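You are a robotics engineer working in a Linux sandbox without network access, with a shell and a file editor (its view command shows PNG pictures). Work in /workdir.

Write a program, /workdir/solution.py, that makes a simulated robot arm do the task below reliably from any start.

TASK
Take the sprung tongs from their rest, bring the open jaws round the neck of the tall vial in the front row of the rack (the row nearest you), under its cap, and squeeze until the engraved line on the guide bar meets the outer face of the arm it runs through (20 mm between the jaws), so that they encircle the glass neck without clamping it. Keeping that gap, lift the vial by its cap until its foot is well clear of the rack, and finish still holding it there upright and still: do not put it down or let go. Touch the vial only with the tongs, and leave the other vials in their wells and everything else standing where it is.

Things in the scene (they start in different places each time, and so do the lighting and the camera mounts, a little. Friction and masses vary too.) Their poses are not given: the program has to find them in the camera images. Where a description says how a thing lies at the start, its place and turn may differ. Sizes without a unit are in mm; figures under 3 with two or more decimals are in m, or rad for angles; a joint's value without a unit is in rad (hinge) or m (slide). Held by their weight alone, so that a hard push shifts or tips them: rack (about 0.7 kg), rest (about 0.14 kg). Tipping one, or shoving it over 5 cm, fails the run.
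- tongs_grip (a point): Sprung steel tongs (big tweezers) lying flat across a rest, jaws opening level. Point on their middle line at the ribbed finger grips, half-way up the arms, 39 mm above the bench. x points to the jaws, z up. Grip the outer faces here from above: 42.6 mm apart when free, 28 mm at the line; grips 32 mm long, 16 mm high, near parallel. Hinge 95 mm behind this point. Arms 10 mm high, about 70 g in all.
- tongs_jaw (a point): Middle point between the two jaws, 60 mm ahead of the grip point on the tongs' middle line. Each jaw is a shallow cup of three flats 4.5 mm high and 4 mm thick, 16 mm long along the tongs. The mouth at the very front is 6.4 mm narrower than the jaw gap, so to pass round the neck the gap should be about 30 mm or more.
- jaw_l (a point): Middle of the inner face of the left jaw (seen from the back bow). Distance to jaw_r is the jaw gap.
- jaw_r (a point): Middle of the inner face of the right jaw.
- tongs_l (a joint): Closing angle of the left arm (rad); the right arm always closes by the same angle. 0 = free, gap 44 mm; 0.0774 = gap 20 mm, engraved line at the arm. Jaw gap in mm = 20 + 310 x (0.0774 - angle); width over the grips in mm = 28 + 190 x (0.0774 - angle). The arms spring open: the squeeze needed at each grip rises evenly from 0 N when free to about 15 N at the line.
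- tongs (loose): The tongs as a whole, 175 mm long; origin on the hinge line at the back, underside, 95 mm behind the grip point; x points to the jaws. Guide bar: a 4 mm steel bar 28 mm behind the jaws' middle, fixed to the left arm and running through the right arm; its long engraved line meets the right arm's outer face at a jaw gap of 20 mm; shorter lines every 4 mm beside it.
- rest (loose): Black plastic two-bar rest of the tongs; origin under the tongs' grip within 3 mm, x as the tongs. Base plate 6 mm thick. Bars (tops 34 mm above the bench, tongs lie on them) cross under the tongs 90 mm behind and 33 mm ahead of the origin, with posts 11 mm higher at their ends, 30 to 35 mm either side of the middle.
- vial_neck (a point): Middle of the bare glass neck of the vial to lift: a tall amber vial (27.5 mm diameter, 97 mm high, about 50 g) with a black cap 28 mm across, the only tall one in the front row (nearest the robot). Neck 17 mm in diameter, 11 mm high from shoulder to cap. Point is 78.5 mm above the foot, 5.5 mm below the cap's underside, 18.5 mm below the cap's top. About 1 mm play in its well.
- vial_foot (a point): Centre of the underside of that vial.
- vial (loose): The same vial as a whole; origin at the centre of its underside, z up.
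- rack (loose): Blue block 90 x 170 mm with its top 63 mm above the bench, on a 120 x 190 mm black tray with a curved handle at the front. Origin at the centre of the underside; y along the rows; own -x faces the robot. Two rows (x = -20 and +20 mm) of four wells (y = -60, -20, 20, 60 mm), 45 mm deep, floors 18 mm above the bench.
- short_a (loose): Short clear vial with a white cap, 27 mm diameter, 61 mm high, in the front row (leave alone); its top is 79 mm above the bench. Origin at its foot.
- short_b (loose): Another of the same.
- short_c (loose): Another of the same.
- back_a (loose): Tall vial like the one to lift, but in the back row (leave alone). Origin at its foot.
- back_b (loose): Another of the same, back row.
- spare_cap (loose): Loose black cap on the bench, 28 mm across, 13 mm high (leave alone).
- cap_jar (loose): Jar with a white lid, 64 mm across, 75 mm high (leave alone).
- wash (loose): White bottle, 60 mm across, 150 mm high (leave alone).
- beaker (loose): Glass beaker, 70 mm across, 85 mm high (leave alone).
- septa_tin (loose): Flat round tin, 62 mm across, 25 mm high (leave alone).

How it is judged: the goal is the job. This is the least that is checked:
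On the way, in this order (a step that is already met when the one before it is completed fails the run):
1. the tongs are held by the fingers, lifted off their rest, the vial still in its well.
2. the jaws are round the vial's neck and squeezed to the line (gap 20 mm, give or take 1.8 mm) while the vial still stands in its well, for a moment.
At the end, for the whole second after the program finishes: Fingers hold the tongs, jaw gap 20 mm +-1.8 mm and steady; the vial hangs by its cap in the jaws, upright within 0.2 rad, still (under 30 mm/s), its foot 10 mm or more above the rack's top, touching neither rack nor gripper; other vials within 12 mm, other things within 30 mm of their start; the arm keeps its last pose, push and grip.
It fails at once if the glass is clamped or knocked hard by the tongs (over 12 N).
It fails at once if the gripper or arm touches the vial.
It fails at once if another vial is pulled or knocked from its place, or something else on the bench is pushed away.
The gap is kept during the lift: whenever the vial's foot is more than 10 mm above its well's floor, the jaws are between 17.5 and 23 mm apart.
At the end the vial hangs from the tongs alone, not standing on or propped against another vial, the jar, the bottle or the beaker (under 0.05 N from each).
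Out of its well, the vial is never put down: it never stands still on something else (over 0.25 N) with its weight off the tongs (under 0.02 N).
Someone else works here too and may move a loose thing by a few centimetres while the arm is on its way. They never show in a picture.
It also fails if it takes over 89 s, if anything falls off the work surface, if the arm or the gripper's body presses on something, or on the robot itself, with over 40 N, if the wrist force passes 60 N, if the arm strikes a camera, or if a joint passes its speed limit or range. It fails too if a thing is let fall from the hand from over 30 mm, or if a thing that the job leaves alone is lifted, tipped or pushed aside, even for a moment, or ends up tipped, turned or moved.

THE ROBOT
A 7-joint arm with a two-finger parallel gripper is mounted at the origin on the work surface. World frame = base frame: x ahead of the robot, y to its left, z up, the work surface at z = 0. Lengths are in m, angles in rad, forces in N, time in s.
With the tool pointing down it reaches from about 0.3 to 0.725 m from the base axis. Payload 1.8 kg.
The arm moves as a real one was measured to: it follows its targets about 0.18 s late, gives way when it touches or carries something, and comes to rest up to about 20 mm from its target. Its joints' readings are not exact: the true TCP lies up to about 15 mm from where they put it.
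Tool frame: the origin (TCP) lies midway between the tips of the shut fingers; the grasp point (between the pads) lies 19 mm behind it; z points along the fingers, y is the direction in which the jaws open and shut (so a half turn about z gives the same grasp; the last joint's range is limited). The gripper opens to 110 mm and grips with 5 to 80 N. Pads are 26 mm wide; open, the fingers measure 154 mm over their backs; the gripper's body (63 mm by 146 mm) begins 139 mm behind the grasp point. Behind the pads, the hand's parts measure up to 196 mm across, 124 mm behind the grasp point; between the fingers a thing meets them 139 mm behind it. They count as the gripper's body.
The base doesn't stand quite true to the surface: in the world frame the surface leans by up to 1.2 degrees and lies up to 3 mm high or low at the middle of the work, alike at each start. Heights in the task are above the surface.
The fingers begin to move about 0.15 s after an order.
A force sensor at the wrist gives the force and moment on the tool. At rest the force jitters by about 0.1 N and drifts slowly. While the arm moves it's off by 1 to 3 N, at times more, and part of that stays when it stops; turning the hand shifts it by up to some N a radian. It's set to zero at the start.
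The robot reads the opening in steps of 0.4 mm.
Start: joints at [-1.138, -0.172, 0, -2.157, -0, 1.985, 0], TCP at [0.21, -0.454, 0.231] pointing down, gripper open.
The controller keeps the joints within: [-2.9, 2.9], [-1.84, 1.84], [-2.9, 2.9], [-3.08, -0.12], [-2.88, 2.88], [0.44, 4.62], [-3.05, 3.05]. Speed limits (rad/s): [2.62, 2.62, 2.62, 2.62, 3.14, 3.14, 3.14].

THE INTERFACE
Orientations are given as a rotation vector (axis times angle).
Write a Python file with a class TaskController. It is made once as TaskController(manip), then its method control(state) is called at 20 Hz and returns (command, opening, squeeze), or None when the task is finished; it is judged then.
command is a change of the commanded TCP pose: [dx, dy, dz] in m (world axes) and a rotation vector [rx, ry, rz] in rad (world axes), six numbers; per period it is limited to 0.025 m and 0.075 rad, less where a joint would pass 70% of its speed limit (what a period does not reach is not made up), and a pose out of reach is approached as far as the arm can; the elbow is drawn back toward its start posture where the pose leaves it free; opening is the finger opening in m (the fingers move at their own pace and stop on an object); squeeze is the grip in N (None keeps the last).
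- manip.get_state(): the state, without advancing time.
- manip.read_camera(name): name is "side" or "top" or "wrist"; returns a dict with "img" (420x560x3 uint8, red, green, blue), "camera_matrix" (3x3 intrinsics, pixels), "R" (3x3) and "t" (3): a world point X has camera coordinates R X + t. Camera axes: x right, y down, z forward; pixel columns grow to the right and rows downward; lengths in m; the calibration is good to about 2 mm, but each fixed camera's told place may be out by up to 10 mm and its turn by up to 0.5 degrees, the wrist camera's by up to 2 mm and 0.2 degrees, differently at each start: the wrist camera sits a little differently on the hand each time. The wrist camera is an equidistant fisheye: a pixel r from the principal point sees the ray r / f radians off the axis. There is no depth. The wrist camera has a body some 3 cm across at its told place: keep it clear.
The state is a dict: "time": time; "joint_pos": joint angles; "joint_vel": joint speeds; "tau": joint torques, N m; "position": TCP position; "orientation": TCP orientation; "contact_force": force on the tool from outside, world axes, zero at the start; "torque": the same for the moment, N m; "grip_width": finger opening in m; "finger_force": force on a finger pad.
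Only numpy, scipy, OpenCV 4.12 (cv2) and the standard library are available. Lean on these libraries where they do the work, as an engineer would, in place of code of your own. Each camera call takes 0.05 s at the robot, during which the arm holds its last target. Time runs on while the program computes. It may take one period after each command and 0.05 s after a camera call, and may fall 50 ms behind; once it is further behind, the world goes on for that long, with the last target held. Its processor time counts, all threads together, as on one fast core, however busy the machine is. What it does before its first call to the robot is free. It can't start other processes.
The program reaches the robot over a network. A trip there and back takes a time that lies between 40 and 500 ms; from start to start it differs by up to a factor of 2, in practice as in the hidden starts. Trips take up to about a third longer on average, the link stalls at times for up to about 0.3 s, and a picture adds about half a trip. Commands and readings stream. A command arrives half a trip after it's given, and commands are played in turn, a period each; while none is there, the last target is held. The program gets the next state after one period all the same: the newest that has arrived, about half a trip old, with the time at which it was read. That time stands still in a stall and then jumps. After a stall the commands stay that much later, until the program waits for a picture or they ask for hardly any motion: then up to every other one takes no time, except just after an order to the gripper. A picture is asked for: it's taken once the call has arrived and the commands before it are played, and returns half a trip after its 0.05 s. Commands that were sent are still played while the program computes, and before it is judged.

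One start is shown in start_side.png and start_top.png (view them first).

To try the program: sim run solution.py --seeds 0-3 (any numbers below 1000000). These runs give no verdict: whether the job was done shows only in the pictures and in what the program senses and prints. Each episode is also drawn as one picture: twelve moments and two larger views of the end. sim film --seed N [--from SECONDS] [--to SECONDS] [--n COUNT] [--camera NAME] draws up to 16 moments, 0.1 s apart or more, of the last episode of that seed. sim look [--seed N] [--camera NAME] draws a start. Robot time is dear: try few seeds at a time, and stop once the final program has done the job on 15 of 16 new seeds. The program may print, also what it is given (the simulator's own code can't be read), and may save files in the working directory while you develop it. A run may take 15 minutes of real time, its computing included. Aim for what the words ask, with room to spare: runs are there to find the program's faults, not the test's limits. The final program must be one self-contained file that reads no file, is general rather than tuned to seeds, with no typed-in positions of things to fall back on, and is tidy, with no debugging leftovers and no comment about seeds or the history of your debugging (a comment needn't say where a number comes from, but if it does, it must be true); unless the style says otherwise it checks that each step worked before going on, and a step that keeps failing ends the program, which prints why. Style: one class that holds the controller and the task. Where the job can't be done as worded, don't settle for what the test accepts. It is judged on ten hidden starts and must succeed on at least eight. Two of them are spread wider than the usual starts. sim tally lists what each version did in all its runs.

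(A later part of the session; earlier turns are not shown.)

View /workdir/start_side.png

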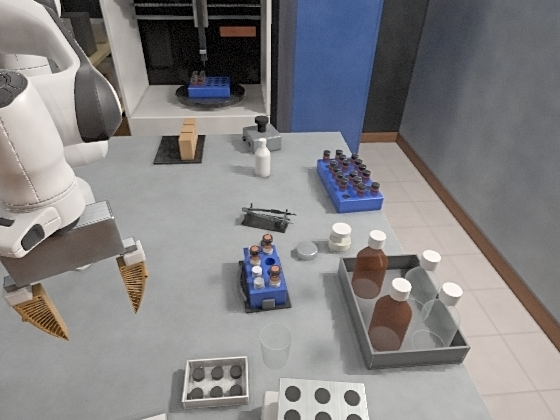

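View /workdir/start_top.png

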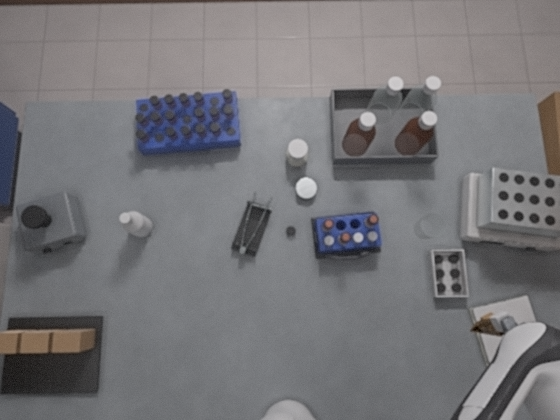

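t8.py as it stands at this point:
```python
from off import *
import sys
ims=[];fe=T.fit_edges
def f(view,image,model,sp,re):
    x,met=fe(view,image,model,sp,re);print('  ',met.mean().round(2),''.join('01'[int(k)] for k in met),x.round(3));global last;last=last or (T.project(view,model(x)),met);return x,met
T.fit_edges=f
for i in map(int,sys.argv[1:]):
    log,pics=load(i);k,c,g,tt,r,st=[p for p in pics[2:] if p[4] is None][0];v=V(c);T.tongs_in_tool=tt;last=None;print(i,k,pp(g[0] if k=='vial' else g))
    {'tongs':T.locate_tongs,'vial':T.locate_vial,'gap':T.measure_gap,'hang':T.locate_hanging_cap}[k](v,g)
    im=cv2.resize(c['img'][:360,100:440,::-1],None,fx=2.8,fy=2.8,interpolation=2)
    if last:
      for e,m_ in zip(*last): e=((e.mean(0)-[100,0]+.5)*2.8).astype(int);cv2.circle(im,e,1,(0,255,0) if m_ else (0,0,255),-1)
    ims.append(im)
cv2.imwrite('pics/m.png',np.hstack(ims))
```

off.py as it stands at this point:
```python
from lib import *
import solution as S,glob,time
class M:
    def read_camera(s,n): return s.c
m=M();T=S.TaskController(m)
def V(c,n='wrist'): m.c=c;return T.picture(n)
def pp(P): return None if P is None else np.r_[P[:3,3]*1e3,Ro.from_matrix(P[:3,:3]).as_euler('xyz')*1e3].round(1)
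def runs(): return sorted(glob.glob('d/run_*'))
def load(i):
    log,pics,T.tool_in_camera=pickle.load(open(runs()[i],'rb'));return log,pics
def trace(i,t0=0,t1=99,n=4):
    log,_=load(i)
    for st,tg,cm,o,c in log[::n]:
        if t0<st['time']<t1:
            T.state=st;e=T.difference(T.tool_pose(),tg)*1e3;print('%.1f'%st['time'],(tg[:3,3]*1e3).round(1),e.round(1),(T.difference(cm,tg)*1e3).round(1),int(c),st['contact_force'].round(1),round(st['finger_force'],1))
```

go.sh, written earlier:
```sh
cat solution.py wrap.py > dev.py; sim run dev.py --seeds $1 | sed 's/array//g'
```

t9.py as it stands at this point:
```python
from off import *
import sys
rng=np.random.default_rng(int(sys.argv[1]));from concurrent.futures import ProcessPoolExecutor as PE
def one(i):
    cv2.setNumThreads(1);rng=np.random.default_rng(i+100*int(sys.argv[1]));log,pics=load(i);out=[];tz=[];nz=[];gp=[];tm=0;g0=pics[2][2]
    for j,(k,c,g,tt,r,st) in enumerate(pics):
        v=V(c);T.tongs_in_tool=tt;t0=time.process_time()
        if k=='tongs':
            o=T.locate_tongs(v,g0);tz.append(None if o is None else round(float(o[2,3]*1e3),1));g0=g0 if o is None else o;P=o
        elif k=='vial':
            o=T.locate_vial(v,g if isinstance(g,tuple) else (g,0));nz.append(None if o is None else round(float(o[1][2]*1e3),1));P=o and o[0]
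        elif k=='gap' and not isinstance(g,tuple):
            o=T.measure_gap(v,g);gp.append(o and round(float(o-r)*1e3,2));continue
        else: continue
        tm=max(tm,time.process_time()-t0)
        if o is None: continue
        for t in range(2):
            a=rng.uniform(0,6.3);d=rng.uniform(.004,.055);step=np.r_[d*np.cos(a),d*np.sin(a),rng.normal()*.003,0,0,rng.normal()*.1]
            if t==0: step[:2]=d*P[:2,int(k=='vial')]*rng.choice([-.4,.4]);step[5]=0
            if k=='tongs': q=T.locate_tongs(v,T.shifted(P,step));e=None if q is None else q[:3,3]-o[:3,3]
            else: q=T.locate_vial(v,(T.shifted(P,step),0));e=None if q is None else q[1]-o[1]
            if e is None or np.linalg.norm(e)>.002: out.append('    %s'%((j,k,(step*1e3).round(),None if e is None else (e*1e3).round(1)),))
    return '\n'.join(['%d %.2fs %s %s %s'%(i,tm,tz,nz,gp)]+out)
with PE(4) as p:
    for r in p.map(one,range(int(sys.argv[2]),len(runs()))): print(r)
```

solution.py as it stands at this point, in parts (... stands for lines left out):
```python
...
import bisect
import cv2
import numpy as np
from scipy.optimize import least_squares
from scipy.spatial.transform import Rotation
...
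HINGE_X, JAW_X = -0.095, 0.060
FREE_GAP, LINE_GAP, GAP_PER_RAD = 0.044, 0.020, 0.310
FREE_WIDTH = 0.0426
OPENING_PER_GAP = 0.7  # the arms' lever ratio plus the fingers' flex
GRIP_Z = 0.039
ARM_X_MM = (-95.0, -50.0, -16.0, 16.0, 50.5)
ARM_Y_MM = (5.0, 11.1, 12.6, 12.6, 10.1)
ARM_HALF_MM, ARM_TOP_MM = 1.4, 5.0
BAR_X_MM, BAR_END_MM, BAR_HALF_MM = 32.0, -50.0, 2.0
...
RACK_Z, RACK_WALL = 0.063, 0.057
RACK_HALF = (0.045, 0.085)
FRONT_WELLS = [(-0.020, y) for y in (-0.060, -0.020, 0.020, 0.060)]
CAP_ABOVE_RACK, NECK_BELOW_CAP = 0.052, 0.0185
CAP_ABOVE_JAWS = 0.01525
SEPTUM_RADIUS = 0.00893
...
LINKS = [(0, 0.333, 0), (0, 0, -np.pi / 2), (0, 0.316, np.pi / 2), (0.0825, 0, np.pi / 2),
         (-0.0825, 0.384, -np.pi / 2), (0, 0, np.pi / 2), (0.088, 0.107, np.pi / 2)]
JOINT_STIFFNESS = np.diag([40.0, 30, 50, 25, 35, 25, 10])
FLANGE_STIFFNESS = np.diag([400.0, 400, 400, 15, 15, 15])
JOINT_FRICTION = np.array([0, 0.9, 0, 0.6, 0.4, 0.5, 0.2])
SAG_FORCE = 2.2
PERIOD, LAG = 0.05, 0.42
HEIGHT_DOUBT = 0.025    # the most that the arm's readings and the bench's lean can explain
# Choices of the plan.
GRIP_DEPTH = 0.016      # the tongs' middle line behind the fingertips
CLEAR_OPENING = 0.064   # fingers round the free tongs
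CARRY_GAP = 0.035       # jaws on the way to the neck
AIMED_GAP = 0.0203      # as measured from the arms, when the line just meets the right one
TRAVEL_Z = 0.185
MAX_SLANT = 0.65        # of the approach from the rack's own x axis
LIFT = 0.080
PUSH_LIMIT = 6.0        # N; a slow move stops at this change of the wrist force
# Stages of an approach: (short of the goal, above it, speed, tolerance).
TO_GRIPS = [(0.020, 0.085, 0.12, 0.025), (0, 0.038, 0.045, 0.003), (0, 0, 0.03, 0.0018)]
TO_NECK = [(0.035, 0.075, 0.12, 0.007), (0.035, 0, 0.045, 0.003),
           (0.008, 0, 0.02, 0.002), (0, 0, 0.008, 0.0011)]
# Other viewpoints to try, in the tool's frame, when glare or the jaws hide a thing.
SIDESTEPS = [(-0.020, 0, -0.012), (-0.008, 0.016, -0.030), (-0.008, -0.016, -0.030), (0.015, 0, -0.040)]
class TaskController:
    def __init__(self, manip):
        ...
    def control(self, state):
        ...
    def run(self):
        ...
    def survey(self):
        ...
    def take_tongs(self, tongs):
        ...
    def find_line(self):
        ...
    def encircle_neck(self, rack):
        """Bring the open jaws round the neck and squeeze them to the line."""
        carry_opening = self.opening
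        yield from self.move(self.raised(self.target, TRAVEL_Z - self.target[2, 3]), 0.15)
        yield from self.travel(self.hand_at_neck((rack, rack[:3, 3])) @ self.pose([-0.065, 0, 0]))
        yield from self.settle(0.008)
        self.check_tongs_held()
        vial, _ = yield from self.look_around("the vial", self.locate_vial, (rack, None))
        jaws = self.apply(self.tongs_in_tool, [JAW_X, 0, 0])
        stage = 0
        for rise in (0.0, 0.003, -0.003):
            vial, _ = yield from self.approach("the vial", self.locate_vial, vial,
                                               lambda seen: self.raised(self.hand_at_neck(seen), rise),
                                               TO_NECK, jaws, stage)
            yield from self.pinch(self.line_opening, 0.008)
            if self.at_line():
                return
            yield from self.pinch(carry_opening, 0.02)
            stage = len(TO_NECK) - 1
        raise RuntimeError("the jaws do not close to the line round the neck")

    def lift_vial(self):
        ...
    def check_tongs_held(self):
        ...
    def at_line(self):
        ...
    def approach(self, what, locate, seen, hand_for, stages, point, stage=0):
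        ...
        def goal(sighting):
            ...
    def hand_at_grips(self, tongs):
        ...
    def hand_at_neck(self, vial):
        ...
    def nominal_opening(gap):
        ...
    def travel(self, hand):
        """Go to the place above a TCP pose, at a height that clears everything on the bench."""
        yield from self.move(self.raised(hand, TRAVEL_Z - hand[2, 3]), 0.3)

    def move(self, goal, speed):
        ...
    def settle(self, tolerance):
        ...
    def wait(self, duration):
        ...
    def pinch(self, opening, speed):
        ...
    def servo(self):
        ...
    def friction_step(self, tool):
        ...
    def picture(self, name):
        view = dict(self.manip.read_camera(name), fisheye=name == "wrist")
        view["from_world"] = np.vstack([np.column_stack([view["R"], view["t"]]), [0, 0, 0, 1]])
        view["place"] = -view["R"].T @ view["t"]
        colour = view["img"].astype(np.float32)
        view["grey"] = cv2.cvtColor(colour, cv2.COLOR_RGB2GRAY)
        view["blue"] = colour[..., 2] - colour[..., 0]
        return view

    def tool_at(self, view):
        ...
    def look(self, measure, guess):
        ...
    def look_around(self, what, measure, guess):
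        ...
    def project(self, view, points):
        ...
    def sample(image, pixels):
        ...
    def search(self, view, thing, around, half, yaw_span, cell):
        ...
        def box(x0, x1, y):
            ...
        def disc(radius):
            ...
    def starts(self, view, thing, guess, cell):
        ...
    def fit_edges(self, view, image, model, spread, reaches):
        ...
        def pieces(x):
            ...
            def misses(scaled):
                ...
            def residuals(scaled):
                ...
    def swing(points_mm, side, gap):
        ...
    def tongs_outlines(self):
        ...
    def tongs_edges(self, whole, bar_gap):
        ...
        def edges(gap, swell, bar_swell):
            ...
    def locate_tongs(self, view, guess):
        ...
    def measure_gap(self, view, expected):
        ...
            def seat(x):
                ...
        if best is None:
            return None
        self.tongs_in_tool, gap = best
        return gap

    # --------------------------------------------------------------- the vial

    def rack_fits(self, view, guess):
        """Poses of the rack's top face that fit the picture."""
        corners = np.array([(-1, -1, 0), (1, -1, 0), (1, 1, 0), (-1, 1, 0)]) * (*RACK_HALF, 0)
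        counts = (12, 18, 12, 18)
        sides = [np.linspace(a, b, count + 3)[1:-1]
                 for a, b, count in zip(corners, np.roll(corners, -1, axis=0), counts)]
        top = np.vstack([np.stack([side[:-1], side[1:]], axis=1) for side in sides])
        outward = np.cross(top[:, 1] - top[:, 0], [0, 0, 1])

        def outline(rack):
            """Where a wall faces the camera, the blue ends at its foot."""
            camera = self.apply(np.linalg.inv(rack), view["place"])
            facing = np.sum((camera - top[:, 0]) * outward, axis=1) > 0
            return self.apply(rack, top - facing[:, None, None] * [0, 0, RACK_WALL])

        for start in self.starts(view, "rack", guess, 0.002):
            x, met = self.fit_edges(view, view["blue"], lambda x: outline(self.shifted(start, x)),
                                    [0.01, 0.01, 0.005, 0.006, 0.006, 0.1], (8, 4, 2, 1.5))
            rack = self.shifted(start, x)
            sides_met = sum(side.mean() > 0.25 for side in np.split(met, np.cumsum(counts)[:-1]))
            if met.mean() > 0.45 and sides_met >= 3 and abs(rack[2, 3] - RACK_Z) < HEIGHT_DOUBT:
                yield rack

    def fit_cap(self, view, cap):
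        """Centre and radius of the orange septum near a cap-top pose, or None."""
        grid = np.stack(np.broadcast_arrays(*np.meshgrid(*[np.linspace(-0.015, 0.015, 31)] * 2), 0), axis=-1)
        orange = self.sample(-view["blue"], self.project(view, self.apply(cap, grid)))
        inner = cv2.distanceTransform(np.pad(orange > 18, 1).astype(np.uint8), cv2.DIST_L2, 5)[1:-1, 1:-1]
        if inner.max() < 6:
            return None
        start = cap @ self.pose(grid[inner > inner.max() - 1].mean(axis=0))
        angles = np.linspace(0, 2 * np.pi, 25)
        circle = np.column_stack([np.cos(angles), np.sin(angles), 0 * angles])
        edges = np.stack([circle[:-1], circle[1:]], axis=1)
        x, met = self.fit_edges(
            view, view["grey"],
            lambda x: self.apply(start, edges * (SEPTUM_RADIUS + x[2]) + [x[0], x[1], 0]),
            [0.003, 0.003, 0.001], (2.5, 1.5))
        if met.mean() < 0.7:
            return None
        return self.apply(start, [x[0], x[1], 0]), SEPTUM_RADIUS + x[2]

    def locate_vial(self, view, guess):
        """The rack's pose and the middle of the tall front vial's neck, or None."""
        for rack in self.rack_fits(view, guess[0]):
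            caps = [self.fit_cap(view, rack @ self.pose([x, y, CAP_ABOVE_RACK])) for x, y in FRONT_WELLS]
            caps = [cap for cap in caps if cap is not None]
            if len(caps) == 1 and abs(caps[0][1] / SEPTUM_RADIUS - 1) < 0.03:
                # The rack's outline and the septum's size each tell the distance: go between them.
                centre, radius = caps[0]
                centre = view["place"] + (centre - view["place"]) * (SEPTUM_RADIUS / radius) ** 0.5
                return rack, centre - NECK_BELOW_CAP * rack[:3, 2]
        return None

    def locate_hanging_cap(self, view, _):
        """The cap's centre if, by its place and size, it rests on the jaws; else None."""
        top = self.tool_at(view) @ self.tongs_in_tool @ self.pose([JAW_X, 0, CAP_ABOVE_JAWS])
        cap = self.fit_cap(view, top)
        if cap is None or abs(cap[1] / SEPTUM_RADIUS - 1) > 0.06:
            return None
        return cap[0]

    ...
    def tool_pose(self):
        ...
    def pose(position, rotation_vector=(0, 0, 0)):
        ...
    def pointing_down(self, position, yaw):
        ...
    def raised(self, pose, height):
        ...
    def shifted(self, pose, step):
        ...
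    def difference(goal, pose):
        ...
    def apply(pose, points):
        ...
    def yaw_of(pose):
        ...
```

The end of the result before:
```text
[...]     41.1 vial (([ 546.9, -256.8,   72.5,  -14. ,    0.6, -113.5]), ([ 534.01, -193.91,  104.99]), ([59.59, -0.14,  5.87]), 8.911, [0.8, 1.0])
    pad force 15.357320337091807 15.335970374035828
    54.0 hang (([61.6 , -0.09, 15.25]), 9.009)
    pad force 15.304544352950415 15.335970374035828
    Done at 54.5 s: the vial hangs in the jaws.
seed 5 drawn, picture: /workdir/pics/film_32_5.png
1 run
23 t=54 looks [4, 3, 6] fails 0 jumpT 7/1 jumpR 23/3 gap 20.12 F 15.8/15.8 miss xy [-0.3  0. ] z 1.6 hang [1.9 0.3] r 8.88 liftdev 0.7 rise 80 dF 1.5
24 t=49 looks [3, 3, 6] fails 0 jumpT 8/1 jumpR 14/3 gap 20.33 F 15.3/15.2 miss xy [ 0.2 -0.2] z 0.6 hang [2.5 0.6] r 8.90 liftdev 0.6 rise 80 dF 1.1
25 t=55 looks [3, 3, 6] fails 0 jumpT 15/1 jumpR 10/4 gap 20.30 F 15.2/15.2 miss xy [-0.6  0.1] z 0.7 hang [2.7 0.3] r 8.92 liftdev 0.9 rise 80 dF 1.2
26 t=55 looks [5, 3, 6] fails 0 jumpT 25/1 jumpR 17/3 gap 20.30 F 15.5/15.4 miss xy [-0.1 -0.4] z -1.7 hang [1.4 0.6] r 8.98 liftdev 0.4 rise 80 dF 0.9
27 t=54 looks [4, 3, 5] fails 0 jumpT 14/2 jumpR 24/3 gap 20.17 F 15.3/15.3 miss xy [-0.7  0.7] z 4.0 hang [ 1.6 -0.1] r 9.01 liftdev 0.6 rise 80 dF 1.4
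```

```bash
cd /workdir; python3 - <<'E'
s=open('solution.py').read()
def rep(a,b):
    global s
    assert a in s,a;s=s.replace(a,b)
rep("for rise in (0.0, 0.003, -0.003):","for rise in NECK_TRIES:")
rep("LIFT = 0.080\n","NECK_TRIES = (-0.0005, -0.0035, 0.0025)  # jaws above the neck's middle; the next if they are blocked\nLIFT = 0.080\n")
open('solution.py','w').write(s)
E
cat solution.py wrap.py > devb.py; cat >> devb.py <<'E'
    def hand_at_neck(s,v): return s.raised(super().hand_at_neck(v),0.0048)
    def at_line(s):
        print('pad force',s.state['finger_force'],s.line_force);return super().at_line()
E
sim run devb.py --seeds 5 | sed 's/array//g' | cut -c1-170 | sed -n '1,2p;12,40p';  python3 summ.py 28
```

```text
seed 5: ran (63.68 s, 0.23 s of it while the program computed)
  peaks (forces smoothed over 0.04 s; joint_speed as a share of its limit): {'wrist_N': 1.42, 'joint_speed': 0.25}
    31.8 vial (([ 546.9, -259.6,   74.1,   -8.5,  -15.2, -115.2]), ([ 534.69, -196.48,  106.48]), ([ 94.56,   0.07, -78.35]), 8.911, [0.87, 1.0])
    35.4 vial (([ 546.9, -256.5,   73. ,  -13.1,  -14.2, -112.4]), ([ 534.4 , -193.55,  105.33]), ([93.32,  2.51, -4.99]), 8.924, [0.88, 1.0])
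    36.7 vial (([ 546.9, -256.4,   73. ,  -14.1,  -18.8, -112.5]), ([ 534.5 , -193.49,  105.52]), ([94.83, -0.14, -3.78]), 8.952, [0.88, 1.0])
    39.8 vial (([ 546.9, -257.1,   72.5,  -12.3,   -2.6, -112.5]), ([ 534.14, -194.01,  104.92]), ([67.11, -0.35, -4.4 ]), 8.904, [0.87, 1.0])
    43.2 vial (([ 547. , -257.2,   72.6,  -13.7,    0.6, -114.1]), ([ 534.06, -194.27,  105.02]), ([59.47, -0.37, -3.91]), 8.911, [0.87, 1.0])
    pad force 19.73713345310898 15.335970374035828
    48.7 vial (([ 546.9, -257.2,   72.5,  -12.8,   -3.1, -113.3]), ([ 534.1 , -194.12,  104.9 ]), ([59.71, -0.03, -1.01]), 8.909, [0.8, 1.0])
    pad force 15.402623594375362 15.335970374035828
    61.7 hang (([61.12,  0.3 , 15.25]), 8.967)
    pad force 15.286856693342461 15.335970374035828
    Done at 62.2 s: the vial hangs in the jaws.
seed 5 drawn, picture: /workdir/pics/film_33_5.png
1 run
28 t=62 looks [4, 3, 7] fails 0 jumpT 14/2 jumpR 24/3 gap 20.17 F 15.3/15.3 miss xy [-0.4  0.1] z -2.1 hang [1.1 0.3] r 8.97 liftdev 1.1 rise 80 dF 1.4
```

```bash
cd /workdir; md5sum solution.py; sim run solution.py --seeds 2000-2007 | tee f1.txt | grep -v "printed:" | cut -c1-150
```

```text
d61727bb6851efd19d7d0153d349d951  solution.py
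seed 2000: ran (67.1 s, 1.2 s of it while the program computed)
  peaks (forces smoothed over 0.04 s; joint_speed as a share of its limit): {'wrist_N': 1.53, 'joint_speed': 0.21}
    Stopped at 65.6 s: the hand does not come into place at the vial
seed 2001: ran (55.24 s, 0.17 s of it while the program computed)
  peaks (forces smoothed over 0.04 s; joint_speed as a share of its limit): {'wrist_N': 2.79, 'joint_speed': 0.24}
    Done at 53.8 s: the vial hangs in the jaws.
seed 2002: ran (57.54 s, 0.38 s of it while the program computed)
  peaks (forces smoothed over 0.04 s; joint_speed as a share of its limit): {'wrist_N': 1.46, 'joint_speed': 0.27}
    Done at 56.0 s: the vial hangs in the jaws.
seed 2003: ran (56.78 s, 0.69 s of it while the program computed)
  peaks (forces smoothed over 0.04 s; joint_speed as a share of its limit): {'wrist_N': 1.56, 'joint_speed': 0.21}
    Done at 55.3 s: the vial hangs in the jaws.
seed 2004: ran (54.92 s, 0.15 s of it while the program computed)
  peaks (forces smoothed over 0.04 s; joint_speed as a share of its limit): {'wrist_N': 1.45, 'joint_speed': 0.2}
    Done at 53.5 s: the vial hangs in the jaws.
seed 2005: ran (57.25 s, 0.59 s of it while the program computed)
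  peaks (forces smoothed over 0.04 s; joint_speed as a share of its limit): {'wrist_N': 1.51, 'joint_speed': 0.23}
    Done at 55.8 s: the vial hangs in the jaws.
seed 2006: ran (50.47 s, 0.38 s of it while the program computed)
  peaks (forces smoothed over 0.04 s; joint_speed as a share of its limit): {'wrist_N': 1.4, 'joint_speed': 0.14}
    Done at 49.0 s: the vial hangs in the jaws.
seed 2007: ran (55.87 s, 0.15 s of it while the program computed)
  peaks (forces smoothed over 0.04 s; joint_speed as a share of its limit): {'wrist_N': 2.66, 'joint_speed': 0.28}
    Done at 54.4 s: the vial hangs in the jaws.
seed 2000 drawn, picture: /workdir/pics/film_41_2000.png
seed 2001 drawn, picture: /workdir/pics/film_41_2001.png
seed 2002 drawn, picture: /workdir/pics/film_41_2002.png
seed 2003 drawn, picture: /workdir/pics/film_41_2003.png
seed 2004 drawn, picture: /workdir/pics/film_41_2004.png
seed 2005 drawn, picture: /workdir/pics/film_41_2005.png
seed 2006 drawn, picture: /workdir/pics/film_41_2006.png
seed 2007 drawn, picture: /workdir/pics/film_41_2007.png
8 run
```

```bash
cd /workdir; bash go.sh 2000,2001,2007 > b4.txt; sed -n '/seed 2000: ran/,/seed 2001: ran/p' b4.txt | cut -c1-175; grep -E "^seed.*ran|peaks" b4.txt; python3 summ.py 29
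```

```text
seed 2000: ran (67.07 s, 1.17 s of it while the program computed)
  peaks (forces smoothed over 0.04 s; joint_speed as a share of its limit): {'wrist_N': 1.53, 'joint_speed': 0.21}
  printed:
    6.3 tongs (([ 480.3,  289.5,   49. ,    0. ,    0. , -185.6]), ([32.8,  3.7, 57.3, 15.2, 38.5]), 0.95)
    9.0 tongs (([ 479.1,  289.4,   48.3,    0. ,    0. , -183. ]), ([-2.2,  1. , 21.9, -1.1, -4.2]), 0.97)
    11.9 tongs (([ 477.7,  290. ,   47.9,    0. ,    0. , -182.9]), ([ -1.6,  -0.2, -16. ,   0.4,  -0. ]), 0.95)
    17.5 gap 34.55 open 36.30 F 5.61 seat [ -2.3  -0.5 -16.    0.4  -2.6] [0.84, 0.56, 0.84]
    19.3 gap 20.90 open 26.33 F 14.68 seat [ -2.9  -0.5 -16.    0.4  -2.7] [0.91, 0.88, 0.88]
    20.7 gap 20.39 open 25.91 F 15.08 seat [ -3.   -0.5 -16.    0.4  -4.2] [0.81, 0.84, 0.81]
    27.7 vial (([ 528.9, -188.4,   73.9,    1.2,  -13.3,    7.1]), ([ 507.37, -206.56,  108.92]), ([127.  , -36.71, -93.4 ]), 9.044, [0.63, 1.0])
    30.2 vial (([ 525.3, -188.6,   72.5,   -3.3,   -2.7,   19.4]), ([ 505.97, -207.03,  106.15]), ([ 92.67,  -1.29, -76.48]), 8.941, [0.85, 1.0])
    33.9 vial (([ 524.7, -185.2,   71.9,   -8.4,  -12.9,   23. ]), ([ 505.73, -203.89,  106.03]), ([93.34,  2.59,  0.95]), 8.997, [0.82, 1.0])
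    35.2 vial (([ 524.8, -185.1,   72. ,   -7.1,  -13.3,   23.4]), ([ 505.84, -203.86,  106.16]), ([94.97, -0.06,  0.66]), 9.005, [0.82, 1.0])
    38.5 vial None
    39.0 vial None
    41.4 vial (([ 524.7, -185.2,   72.2,   -6.6,  -18.4,   23.6]), ([ 505.87, -203.84,  106.36]), ([95.98, -0.48,  0.33]), 9.017, [0.82, 1.0])
    44.4 vial None
    45.0 vial None
    47.4 vial (([ 524.7, -185.1,   72.1,   -5.3,  -17.9,   23.8]), ([ 505.92, -203.79,  106.12]), ([95.93,  0.  ,  0.22]), 9.003, [0.85, 1.0])
    50.4 vial None
    51.0 vial None
    53.3 vial (([ 524.8, -185.2,   72.1,   -7.1,  -17.4,   23.8]), ([ 505.93, -203.82,  106.2 ]), ([96.18, -0.22, -0.03]), 9.006, [0.8, 1.0])
    56.4 vial None
    56.9 vial None
    59.1 vial (([ 524.8, -185.2,   71.9,   -8. ,  -15.9,   22.8]), ([ 505.87, -203.84,  106.22]), ([96.19, -0.27, -0.5 ]), 9.021, [0.85, 1.0])
    62.2 vial None
    62.7 vial None
    65.1 vial (([ 524.7, -185.2,   72. ,   -3.3,  -16.9,   24. ]), ([ 505.92, -203.77,  106.08]), ([95.75, -0.31,  0.17]), 9.011, [0.85, 1.0])
    Stopped at 65.5 s: the hand does not come into place at the vial
seed 2001: ran (55.24 s, 0.17 s of it while the program computed)
seed 2000: ran (67.07 s, 1.17 s of it while the program computed)
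  peaks (forces smoothed over 0.04 s; joint_speed as a share of its limit): {'wrist_N': 1.53, 'joint_speed': 0.21}
seed 2001: ran (55.24 s, 0.17 s of it while the program computed)
  peaks (forces smoothed over 0.04 s; joint_speed as a share of its limit): {'wrist_N': 2.79, 'joint_speed': 0.24}
seed 2007: ran (55.87 s, 0.15 s of it while the program computed)
  peaks (forces smoothed over 0.04 s; joint_speed as a share of its limit): {'wrist_N': 2.66, 'joint_speed': 0.28}
29 t=54 looks [4, 2, 6] fails 0 jumpT 20/1 jumpR 9/30 gap 20.61 F 15.4/15.4 miss xy [-0.1  0. ] z 0.6 hang [1.4 0.5] r 8.94 liftdev 0.5 rise 80 dF 1.1
30 t=54 looks [4, 2, 6] fails 0 jumpT 13/2 jumpR 17/3 gap 20.65 F 15.3/15.2 miss xy [-0.4  0.1] z 0.3 hang [0.8 0.5] r 8.96 liftdev 1.2 rise 80 dF 1.2
31 t=66 looks [3, 3, 19] fails 10 jumpT 11/1 jumpR 21/4 gap 20.39 F 15.1/5.6 !!TypeError("'NoneType' object is not subscriptable")
```

```bash
cd /workdir; python3 t8.py 31; sed -n '/seed 2001: ran/,$p' b4.txt | grep -E "ran|vial|tongs" | cut -c1-175; cat > t10.py <<'E'
from off import *
import sys
for i in map(int,sys.argv[1:]):
    log,_=load(i);F=np.array([l[0]['contact_force'] for l in log]);t=np.array([l[0]['time'] for l in log]);print(i)
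    for st,tg,cm,o,c in log[::3]:
        if 11<st['time']<20: print('%.1f'%st['time'],(st['position']*1e3).round(1),st['contact_force'].round(1),round(st['finger_force'],1))
E
python3 t10.py 29 30 > x.txt; head -c 7000 x.txt
```

View /workdir/pics/m.png

```text
31 vial [ 524.8 -185.1   72.    -7.1  -13.3   23.4]
   0.83 111111111111000011111111111111000011111111111111111100111111 [-0.    -0.001 -0.    -0.012 -0.003 -0.003]
   0.83 111111111111000111111111111110000011111111111111111100111111 [ 0.002  0.001 -0.    -0.013 -0.003 -0.002]
   0.83 111111111111000011111111111111000011111111111111111100111111 [ 0.007  0.001 -0.    -0.011 -0.003 -0.003]
   0.83 111111111111000011111111111111000011111111111111111100111111 [-0.003  0.001 -0.    -0.011 -0.001 -0.002]
   0.33 011111111111000000000000000000001111111110000000000000000000 [-0.     0.001 -0.001 -0.     0.002 -0.002]
   0.32 111111111111000000000000000000000001111111000000000000000000 [-0.     0.001 -0.001 -0.     0.003 -0.005]
seed 2001: ran (55.24 s, 0.17 s of it while the program computed)
    7.0 tongs (([612.2, 149.5,  46.4,   0. ,   0. , 438.3]), ([29.7, 15.8, 62.4, -3.3, 63.4]), 0.95)
    10.0 tongs (([611.6, 149.5,  46.2,   0. ,   0. , 436.7]), ([-1.5, -1. , 22.4,  0. ,  2.2]), 0.97)
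    13.0 tongs (([610.5, 150.4,  45.5,   0. ,   0. , 439.2]), ([ -0.8,  -1.9, -14.9,   0.2,  -1.5]), 0.97)
    14.4 tongs (([610.5, 150.4,  45.3,   0. ,   0. , 439. ]), ([ -0.2,  -0.1, -16. ,   0. ,   0.3]), 0.93)
    28.0 vial (([ 561.3, -144.4,   67.1,   -0.8,    2. ,  291. ]), ([ 543.77, -158.69,  103.7 ]), ([109.82,  -9.21, -97.99]), 9.122, [0.47, 1.0])
    30.1 vial (([ 567.5, -173.3,   72.5,   -4.2,   -9.3,  295.1]), ([ 542.98, -158.2 ,  106.4 ]), ([ 92.73,   0.89, -70.57]), 8.977, [0.82, 1.0])
    33.6 vial (([ 567. , -170.5,   72. ,   -1.1,  -12.8,  301.9]), ([ 542.53, -155.34,  105.43]), ([93.06,  2.17, -0.19]), 8.951, [0.65, 1.0])
    34.9 vial (([ 567. , -170.4,   72.1,   -4.1,  -13.5,  301. ]), ([ 542.57, -155.33,  105.67]), ([94.87, -0.39,  0.87]), 8.972, [0.72, 1.0])
    37.9 vial (([ 567. , -170.7,   71.8,   -7.9,    4.7,  292.2]), ([ 542.15, -156.15,  105.3 ]), ([67.47, -0.84,  0.56]), 8.937, [0.8, 1.0])
    40.4 vial (([ 566.9, -171. ,   71.5,   -9.1,   -1.5,  294.6]), ([ 542.25, -156.33,  105.1 ]), ([60.03, -0.15,  0.5 ]), 8.958, [0.8, 1.0])
    Done at 53.8 s: the vial hangs in the jaws.
seed 2007: ran (55.87 s, 0.15 s of it while the program computed)
    7.2 tongs (([572.2, 285.7,  47.6,   0. ,   0. ,  27.9]), ([ 32.3,   0.9,  61.2,  -2.6, -84.6]), 0.95)
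    10.0 tongs (([571.2, 285.3,  46.5,   0. ,   0. ,  28.1]), ([-2.2,  0. , 23.2, -2.2,  2.4]), 0.95)
    13.0 tongs (([569.9, 286.1,  45.9,   0. ,   0. ,  31.1]), ([ -1.7,  -1.3, -14.9,  -1.1,  -4.1]), 0.95)
    14.3 tongs (([570.1, 286.1,  45.9,   0. ,   0. ,  29.2]), ([ -0.1,   0.1, -16.3,   0. ,   0.7]), 0.95)
    28.3 vial (([ 471.3, -136.5,   73.5,   -5.7,  -30.7,  111.6]), ([445.65, -77.69, 106.67]), ([ 91.93,  35.42, -93.17]), 8.967, [0.77, 1.0])
    30.7 vial (([ 471.7, -134.9,   75.1,  -11. ,  -17.3,  110.5]), ([445.94, -76.51, 107.81]), ([ 94.68,   1.32, -72.93]), 8.945, [0.88, 1.0])
    34.2 vial (([ 471.3, -131.4,   73.8,  -14.2,  -15.9,  113.3]), ([445.22, -73.37, 106.43]), ([93.25,  2.96, -0.31]), 8.953, [0.83, 1.0])
    35.6 vial (([ 471.2, -131.2,   74.2,  -15.7,  -21.3,  112.6]), ([445.33, -73.28, 106.66]), ([95.16,  0.38,  0.63]), 8.961, [0.83, 1.0])
    38.6 vial (([ 471.5, -131.9,   73.8,  -11.8,   -0.3,  114.8]), ([444.98, -73.78, 106.35]), ([67.58, -0.55,  0.69]), 8.912, [0.85, 1.0])
    41.1 vial (([ 471.5, -131.9,   73.6,  -16.9,    3.1,  113. ]), ([444.99, -74.04, 106.36]), ([59.67, -0.3 ,  1.02]), 8.949, [0.85, 1.0])
    Done at 54.4 s: the vial hangs in the jaws.
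29
11.0 [613.1 149.8  68.2] [-0.6 -4.3  0.3] 0.0
11.2 [612.5 149.6  66.8] [-0.8 -4.   0.3] 0.0
11.3 [611.8 149.5  64.3] [-0.9 -4.1  0.3] 0.0
11.5 [611.4 149.5  60.3] [-0.8 -4.1  0. ] 0.0
11.6 [611.3 149.5  55.5] [-0.8 -4.3  0.2] 0.0
11.8 [611.3 149.6  50.4] [-0.5 -4.3 -0.1] 0.0
11.9 [611.6 149.1  45.6] [-0.4 -4.1  0.3] 0.0
12.1 [611.9 148.8  41.2] [-0.4 -4.1 -0.1] 0.0
12.2 [612.  148.8  37.5] [-0.6 -3.8  0. ] 0.0
12.4 [612.  148.8  34.4] [-0.7 -3.9 -0. ] 0.0
12.4 [612.  148.8  33.4] [-0.2 -4.   0.1] 0.0
12.4 [612.  148.8  33.4] [-0.2 -4.   0.1] 0.0
12.8 [612.  148.9  30.6] [-0.6 -4.  -0. ] 0.0
13.0 [612.1 148.9  30.6] [-0.7 -4.2  0.3] 0.0
13.6 [612.  149.3  30.6] [-0.8 -4.3  0.1] 0.0
13.7 [612.  149.3  30.6] [-0.5 -4.4 -0.1] 0.0
13.9 [611.9 149.4  30.5] [-0.5 -4.2  0.4] 0.0
14.0 [611.5 149.8  30.1] [-0.5 -4.6  0. ] 0.0
14.2 [610.9 150.4  29.5] [-0.9 -4.2 -0.2] 0.0
14.3 [610.7 150.7  29.3] [-0.7 -4.  -0.2] 0.0
14.8 [610.8 150.5  29.3] [-0.9 -4.  -0.1] 0.0
15.0 [610.8 150.5  29.3] [-0.6 -4.3  0.2] 0.0
15.1 [610.8 150.5  29.3] [-0.8 -4.3  0.2] 0.0
15.3 [610.8 150.4  29.3] [-0.6 -4.1  0.1] 0.0
15.4 [610.8 150.4  29.3] [-0.8 -4.3  0.2] 0.0
15.6 [610.8 150.5  29.3] [-0.6 -4.2  0. ] 0.0
15.7 [610.9 150.4  29.3] [-0.6 -4.1  0.1] 0.1
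15.9 [611.  150.1  29.3] [-0.8 -4.   0. ] 0.1
16.0 [610.9 150.3  29.3] [-0.6 -4.3 -0.1] 1.4
16.2 [610.9 150.5  29.3] [-0.5 -3.8 -0.1] 3.0
16.3 [610.8 150.7  29.3] [-0.4 -4.1 -0.1] 4.7
16.5 [610.8 150.7  29.3] [-0.5 -4.   0.1] 5.7
16.6 [610.8 150.7  29.3] [-0.6 -3.8  0.2] 5.7
16.8 [610.8 150.7  29.3] [-0.7 -4.   0.3] 5.7
16.9 [610.8 150.7  29.3] [-0.6 -4.   0.3] 5.7
17.1 [610.8 150.7  29.3] [-0.7 -4.1  0. ] 5.7
17.2 [610.8 150.7  29.3] [-0.6 -4.   0.1] 5.7
17.4 [610.8 150.7  29.3] [-0.5 -4.3  0.2] 5.7
17.5 [610.8 150.7  29.3] [-0.6 -4.2  0.4] 5.7
17.7 [610.9 150.7  29.4] [-0.5 -4.1 -0.4] 5.6
17.8 [611.5 150.5  30.4] [-0.8 -3.9 -0.7] 5.6
18.0 [612.4 150.6  32.3] [-0.4 -4.3 -1. ] 5.6
18.1 [612.9 150.6  34.5] [-0.6 -4.3 -0.4] 5.6
18.3 [612.7 150.5  36.7] [-1.1 -4.  -0.8] 5.6
18.4 [612.2 150.4  39.1] [-0.4 -4.  -0.6] 5.6
18.6 [611.9 150.3  41.4] [-0.6 -4.3 -0.4] 5.6
18.7 [611.6 150.3  43.5] [-0.7 -3.9 -1. ] 5.6
18.9 [611.5 150.3  45.5] [-0.5 -4.2 -0.7] 5.6
19.0 [611.3 150.3  47.2] [-0.5 -4.3 -0.6] 5.6
19.2 [611.2 150.3  48.6] [-0.5 -3.8 -0.7] 5.6
19.3 [611.1 150.4  49.8] [-0.6 -4.7 -0.7] 5.6
19.5 [611.  150.4  50.6] [-0.5 -4.4 -0.6] 5.6
19.6 [610.9 150.4  51. ] [-0.2 -4.3 -0.4] 5.6
19.8 [610.9 150.4  51. ] [-0.5 -4.6 -0.6] 5.6
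30
11.0 [572.8 285.7  68.8] [-0.8 -1.1  0.2] 0.0
11.2 [572.1 285.5  66.9] [-1.1 -1.1  0.1] 0.0
11.3 [571.3 285.2  64.3] [-1.  -1.1  0.5] 0.0
11.5 [571.  285.1  60.3] [-0.7 -0.7  0.1] 0.0
11.6 [570.8 285.1  55.8] [-0.6 -1.   0.1] 0.0
11.8 [571.1 284.8  50.5] [-0.6 -1.1  0.2] 0.0
11.9 [571.5 284.3  45.7] [-1.2 -0.8 -0.3] 0.0
12.1 [571.8 284.   41.5] [-1.2 -0.9  0.1] 0.0
12.2 [571.9 284.   37.8] [-1.1 -1.1  0.1] 0.0
12.4 [571.8 284.1  34.6] [-0.5 -1.1  0.3] 0.0
12.5 [571.8 284.2  32.6] [-0.9 -1.1  0.2] 0.0
12.7 [571.8 284.3  31.3] [-1.  -1.2  0.2] 0.0
12.8 [571.8 284.4  30.9] [-0.7 -1.3  0.4] 0.0
13.0 [571.8 284.6  30.9] [-0.9 -1.   0.5] 0.0
13.5 [571.5 285.1  30.9] [-0.9 -1.   0.1] 0.0
13.6 [571.5 285.1  30.9] [-0.7 -1.1  0.1] 0.0
13.8 [571.5 285.2  30.8] [-1.3 -1.1  0.1] 0.0
13.9 [571.  285.6  30.4] [-0.9 -1.4  0. ] 0.0
14.1 [570.3 286.1  29.9] [-1.1 -0.8  0.1] 0.0
14.2 [570.  286.3  29.6] [-1.1 -1.1  0.2] 0.0
14.7 [570.2 286.1  29.6] [-0.9 -1.1  0.3] 0.0
14.9 [570.2 286.1  29.6] [-0.9 -1.2  0.2] 0.0
15.0 [570.1 286.1  29.6] [-0.9 -1.1  0. ] 0.0
15.2 [570.2 286.1  29.6] [-0.9 -1.   0. ] 0.0
15.3 [570.2 286.1  29.6] [-0.8 -1.   0.2] 0.0
15.5 [570.2 286.1  29.6] [-0.8 -0.9 -0. ] 0.0
15.6 [570.2 286.1  29.6] [-0.8 -1.2 -0.3] 0.0
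15.8 [570.2 286.3  29.6] [-0.8 -0.9  0.2] 0.1
15.9 [570.2 286.2  29.6] [-1.1 -1.1  0.2] 1.5
16.1 [570.3 286.1  29.6] [-0.9 -1.   0.3] 3.1
16.2 [570.3 286.1  29.6] [-1.1 -1.1 -0. ] 4.7
16.4 [570.3 286.1  29.6] [-0.7 -1.1 -0. ] 5.7
16.6 [570.3 286.1  29.6] [-0.9 -1.1  0.4] 5.7
16.7 [570.3 286.1  29.6] [-0.7 -1.1  0.5] 5.7
16.9 [570.3 286.1  29.6] [-1.3 -1.   0. ] 5.7
17.0 [570.3 286.1  29.6] [-1.  -1.1  0.4] 5.7
17.1 [570.3 286.1  29.6] [-1.2 -1.   0.5] 5.7
17.3 [570.3 286.1  29.6] [-0.8 -1.2  0.2] 5.7
17.4 [570.3 286.1  29.6] [-1.2 -1.1  0.6] 5.7
17.6 [570.3 286.2  29.7] [-0.8 -0.8 -0.3] 5.6
17.8 [570.7 286.4  30.7] [-0.8 -1.  -0.8] 5.6
17.9 [571.5 286.7  32.6] [-0.6 -1.  -0.5] 5.6
18.1 [571.8 286.8  34.7] [-0.6 -0.8 -0.8] 5.6
18.2 [571.6 286.5  36.9] [-1.  -0.9 -1. ] 5.6
18.4 [571.1 286.2  39.4] [-1.  -1.1 -1.6] 5.6
18.5 [570.8 286.   41.6] [-0.8 -1.  -1. ] 5.6
18.6 [570.6 286.   43.9] [-1.  -1.1 -1. ] 5.6
18.8 [570.5 286.   45.8] [-0.9 -1.1 -0.7] 5.6
18.9 [570.4 286.1  47.5] [-0.9 -1.1 -0.9] 5.6
19.1 [570.4 286.1  48.9] [-0.9 -0.9 -0.6] 5.6
19.2 [570.3 286.1  50.1] [-1.1 -1.  -0.8] 5.6
19.4 [570.3 286.1  51. ] [-1.2 -1.2 -1. ] 5.6
19.6 [570.3 286.1  51.4] [-1.1 -1.2 -0.7] 5.6
19.7 [570.2 286.1  51.4] [-0.7 -1.1 -1.2] 5.6
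```

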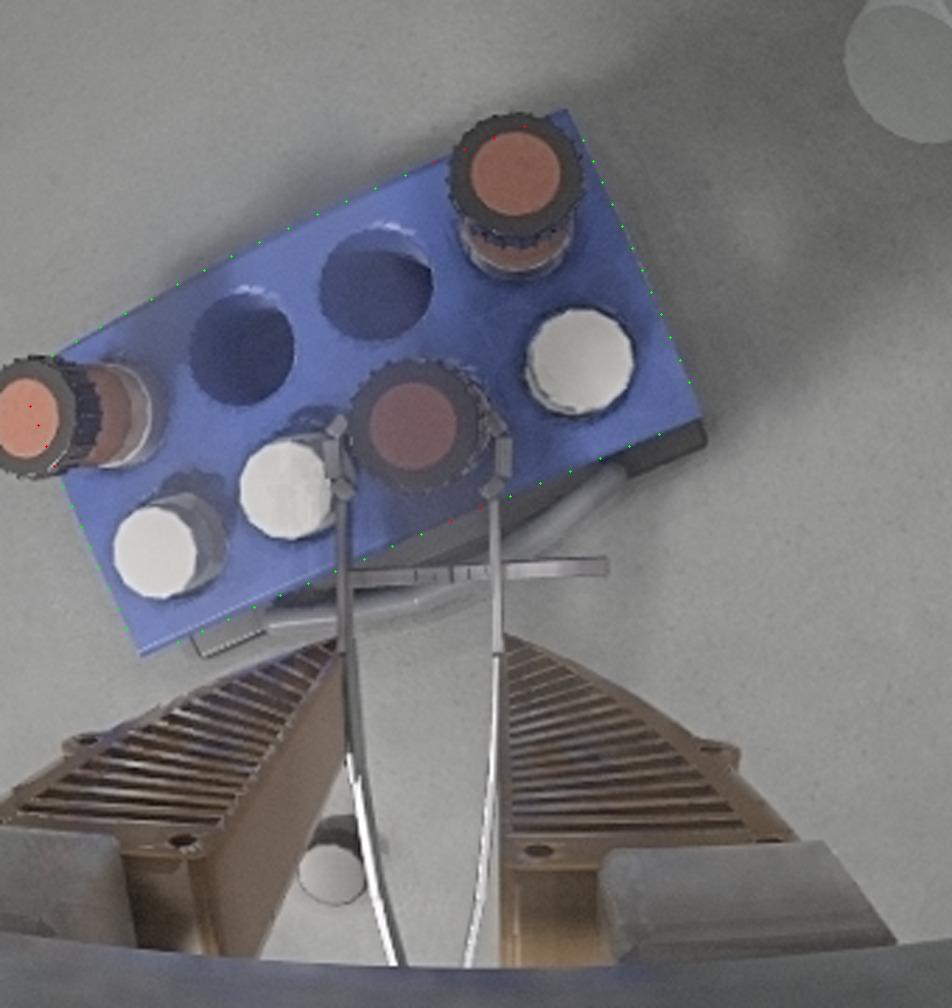

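```bash
cd /workdir; cat > t11.py <<'E'
from off import *
from scipy.ndimage import median_filter,uniform_filter1d
im=np.full((4*240,1750,3),255,'u1')
for n,i in enumerate((29,30,25,26)):
    log,pics=load(i);F=np.array([l[0]['contact_force'] for l in log]);t=np.array([l[0]['time'] for l in log]);D=F-median_filter(F,(61,1),mode='nearest');y0=120+240*n
    for k,c in enumerate(((0,0,255),(0,160,0),(255,0,0))): cv2.polylines(im,[np.c_[t*30,y0-D[:,k]*35].astype('i4')],0,c)
    cv2.polylines(im,[np.c_[t*30,y0+110-400*np.array([l[0]['position'][2] for l in log])].astype('i4')],0,(0,0,0))
cv2.imwrite('pics/m.png',im)
R=[]
for i in range(3,len(runs())):
    log,pics=load(i)
    for k,c,g,tt,r,st in pics:
        if k=='hang' or (k=='vial' and isinstance(g,tuple) and g[1] is not None):
            v=V(c);P=T.tool_at(v)@tt@T.pose([.06,0,.01525]) if k=='hang' else T.pose((r or g)[1]+[0,0,.0185])
            a=np.linspace(0,6.28,40);C=np.c_[np.cos(a),np.sin(a),0*a];f=lambda rad:np.median(T.sample(c['img'].astype('f4'),T.project(v,T.apply(P,C*rad))[None])[0],0)
            a_,b_=f(.004),f(.0115);R.append([i,*a_,*(a_-b_)])
R=np.array(R);print(R[np.argsort(R[:,1]-R[:,2])[[0,5,10,11,12,13,14,15,20,100]]].round());print(R[np.argsort(R[:,4:]@[.3,.59,.11])[[0,10,11,12,13]]].round())
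E
python3 t11.py
```

View /workdir/pics/m.png

```text
[[ 31. 114.  90.  96.  38.  15.   7.]
 [ 31. 114.  90.  96.  38.  14.   6.]
 [ 31. 128.  96.  99.  49.  17.   8.]
 [ 31. 128.  95.  94.  53.  21.   8.]
 [ 31. 128.  94.  93.  53.  20.   6.]
 [ 31. 128.  95.  94.  53.  20.   7.]
 [ 31. 127.  93.  93.  54.  21.   7.]
 [ 31. 129.  95.  94.  53.  20.   6.]
 [  5. 116.  78.  67.  64.  28.  13.]
 [ 15. 173. 123. 106.  96.  46.  25.]]
[[ 31. 113.  89.  96.  37.  13.   7.]
 [ 31. 128.  96.  99.  49.  17.   8.]
 [ 31. 128.  94.  93.  53.  20.   6.]
 [ 31. 128.  95.  94.  53.  20.   7.]
 [ 31. 129.  95.  94.  53.  20.   6.]]
```

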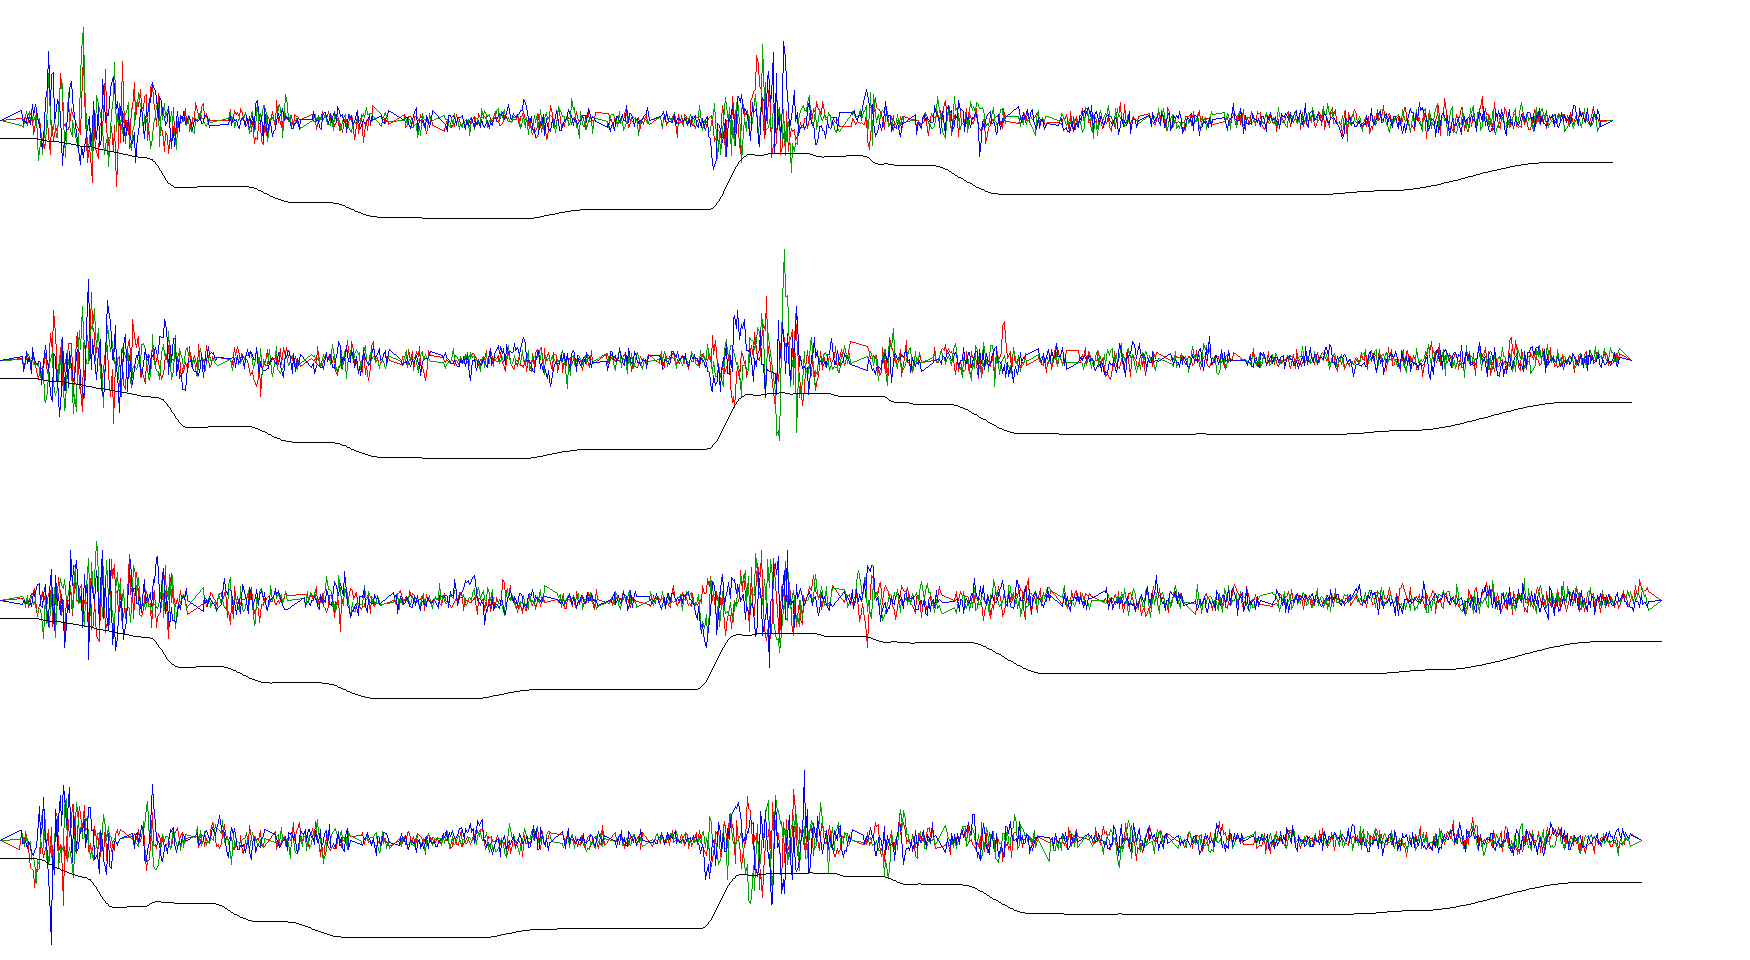

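```bash
cd /workdir; python3 - <<'E'
s=open('solution.py').read()
def rep(a,b):
    global s
    assert a in s,a;s=s.replace(a,b)
def between(a,b,new):
    global s
    i=s.index(a);j=s.index(b,i);s=s[:i]+new+s[j:]
rep("TRAVEL_Z - hand[2, 3]), 0.3)","TRAVEL_Z - hand[2, 3]), 0.24)")
rep('''        return view

    def tool_at''','''        view["red"] = colour[..., 0] - colour[..., 1]
        return view

    def tool_at''')
between('        orange = self.sample','        if inner.max() < 6','''        red = self.sample(view["red"], self.project(view, self.apply(cap, grid)))
        septum = np.pad(red > max(8, red.max() / 2), 1).astype(np.uint8)
        inner = cv2.distanceTransform(septum, cv2.DIST_L2, 5)[1:-1, 1:-1]
''')
rep('''    def rack_fits(self, view, guess):
        """Poses of the rack's top face that fit the picture."""''','''    def locate_rack(self, view, guess):
        """Pose of the rack's top face, or None."""''')
rep('''        for start in self.starts(view, "rack"''','''        best_share, best = 0.45, None
        for start in self.starts(view, "rack"''')
rep('''            if met.mean() > 0.45 and sides_met >= 3 and abs(rack[2, 3] - RACK_Z) < HEIGHT_DOUBT:
                yield rack
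''','''            if met.mean() > best_share and sides_met >= 3 and abs(rack[2, 3] - RACK_Z) < HEIGHT_DOUBT:
                best_share, best = met.mean(), rack
            if best_share > 0.7:
                break
        return best
''')
between('        for rack in self.rack_fits','    def locate_hanging_cap','''        old_rack, old_neck = guess
        rack = self.locate_rack(view, old_rack)
        if rack is None:
            return None
        caps = [self.fit_cap(view, rack @ self.pose([x, y, CAP_ABOVE_RACK])) for x, y in FRONT_WELLS]
        caps = [cap for cap in caps if cap is not None and abs(cap[1] / SEPTUM_RADIUS - 1) < 0.03]
        if len(caps) == 1:
            # The rack's outline and the septum's size each tell the distance: go between them.
            centre, radius = caps[0]
            centre = view["place"] + (centre - view["place"]) * (SEPTUM_RADIUS / radius) ** 0.5
            return rack, centre - NECK_BELOW_CAP * rack[:3, 2]
        if old_neck is not None and np.linalg.norm(rack[:3, 3] - old_rack[:3, 3]) < 0.005:
            # Glare or shade hides the cap, but the vial still stands where it did in the rack.
            return rack, self.apply(rack @ np.linalg.inv(old_rack), old_neck)
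        return None

''')
open('solution.py','w').write(s)
E
sed -i 's/q=T.locate_vial(v,(T.shifted(P,step),0))/q=T.locate_vial(v,(T.shifted(P,step),None))/; s/o=T.locate_vial(v,g if isinstance(g,tuple) else (g,0))/o=T.locate_vial(v,(g[0] if isinstance(g,tuple) else g,None))/' t9.py
OMP_NUM_THREADS=1 OPENBLAS_NUM_THREADS=1 python3 t9.py 2 0 | grep -E "None|^   |^29|^31"
cat > t12.py <<'E'
from off import *
E=[];fc=T.fit_cap
for i in range(3,len(runs())):
    log,pics=load(i)
    for k,c,g,tt,r,st in pics:
        if k=='hang': T.tongs_in_tool=tt;T.fit_cap=fc;assert T.locate_hanging_cap(V(c),None) is not None,i
    P=[p for p in pics if p[0]=='vial'][-3:]
    if len(P)<3 or any(p[4] is None for p in P): continue
    T.fit_cap=fc;g=T.locate_vial(V(P[0][1]),P[0][4]);ref=T.locate_vial(V(P[2][1]),P[2][4]);T.fit_cap=lambda *a:None
    for p in P[1:]: g=g and T.locate_vial(V(p[1]),g)
    E.append((g[1]-ref[1])*1e3 if g else [np.nan]*3)
E=np.array(E);print('blind fallback error',len(E),np.isnan(E[:,0]).sum(),np.nanstd(E,0),np.nanmax(abs(E),0))
E
python3 t12.py
```

```text
8 0.20s [46.3, 46.4, 45.6, 45.2, 44.8, 45.3] [None, None, None, None] [-0.04, -0.06, -0.05]
    (3, 'tongs', array([-20.,  47.,  -3.,   0.,   0.,  54.]), array([-0. ,  0. , -2.2]))
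29 0.14s [46.4, 46.2, 45.5, 45.3] [106.2, 106.4, 105.4, 105.7, 105.3, 105.1] [0.0, 0.0]
31 0.18s [49.0, 48.3, 47.9] [108.9, 106.1, 106.0, 106.1, 105.6, 105.5, 106.4, 105.5, 105.2, 106.1, 105.5, 105.7, 106.2, 105.5, 105.5, 106.2, 105.6, 105.7, 106.1] [0.0, 0.0, 0.0]
blind fallback error 25 0 [0.611  0.5027 0.4371] [1.3921 1.0917 1.31  ]
```

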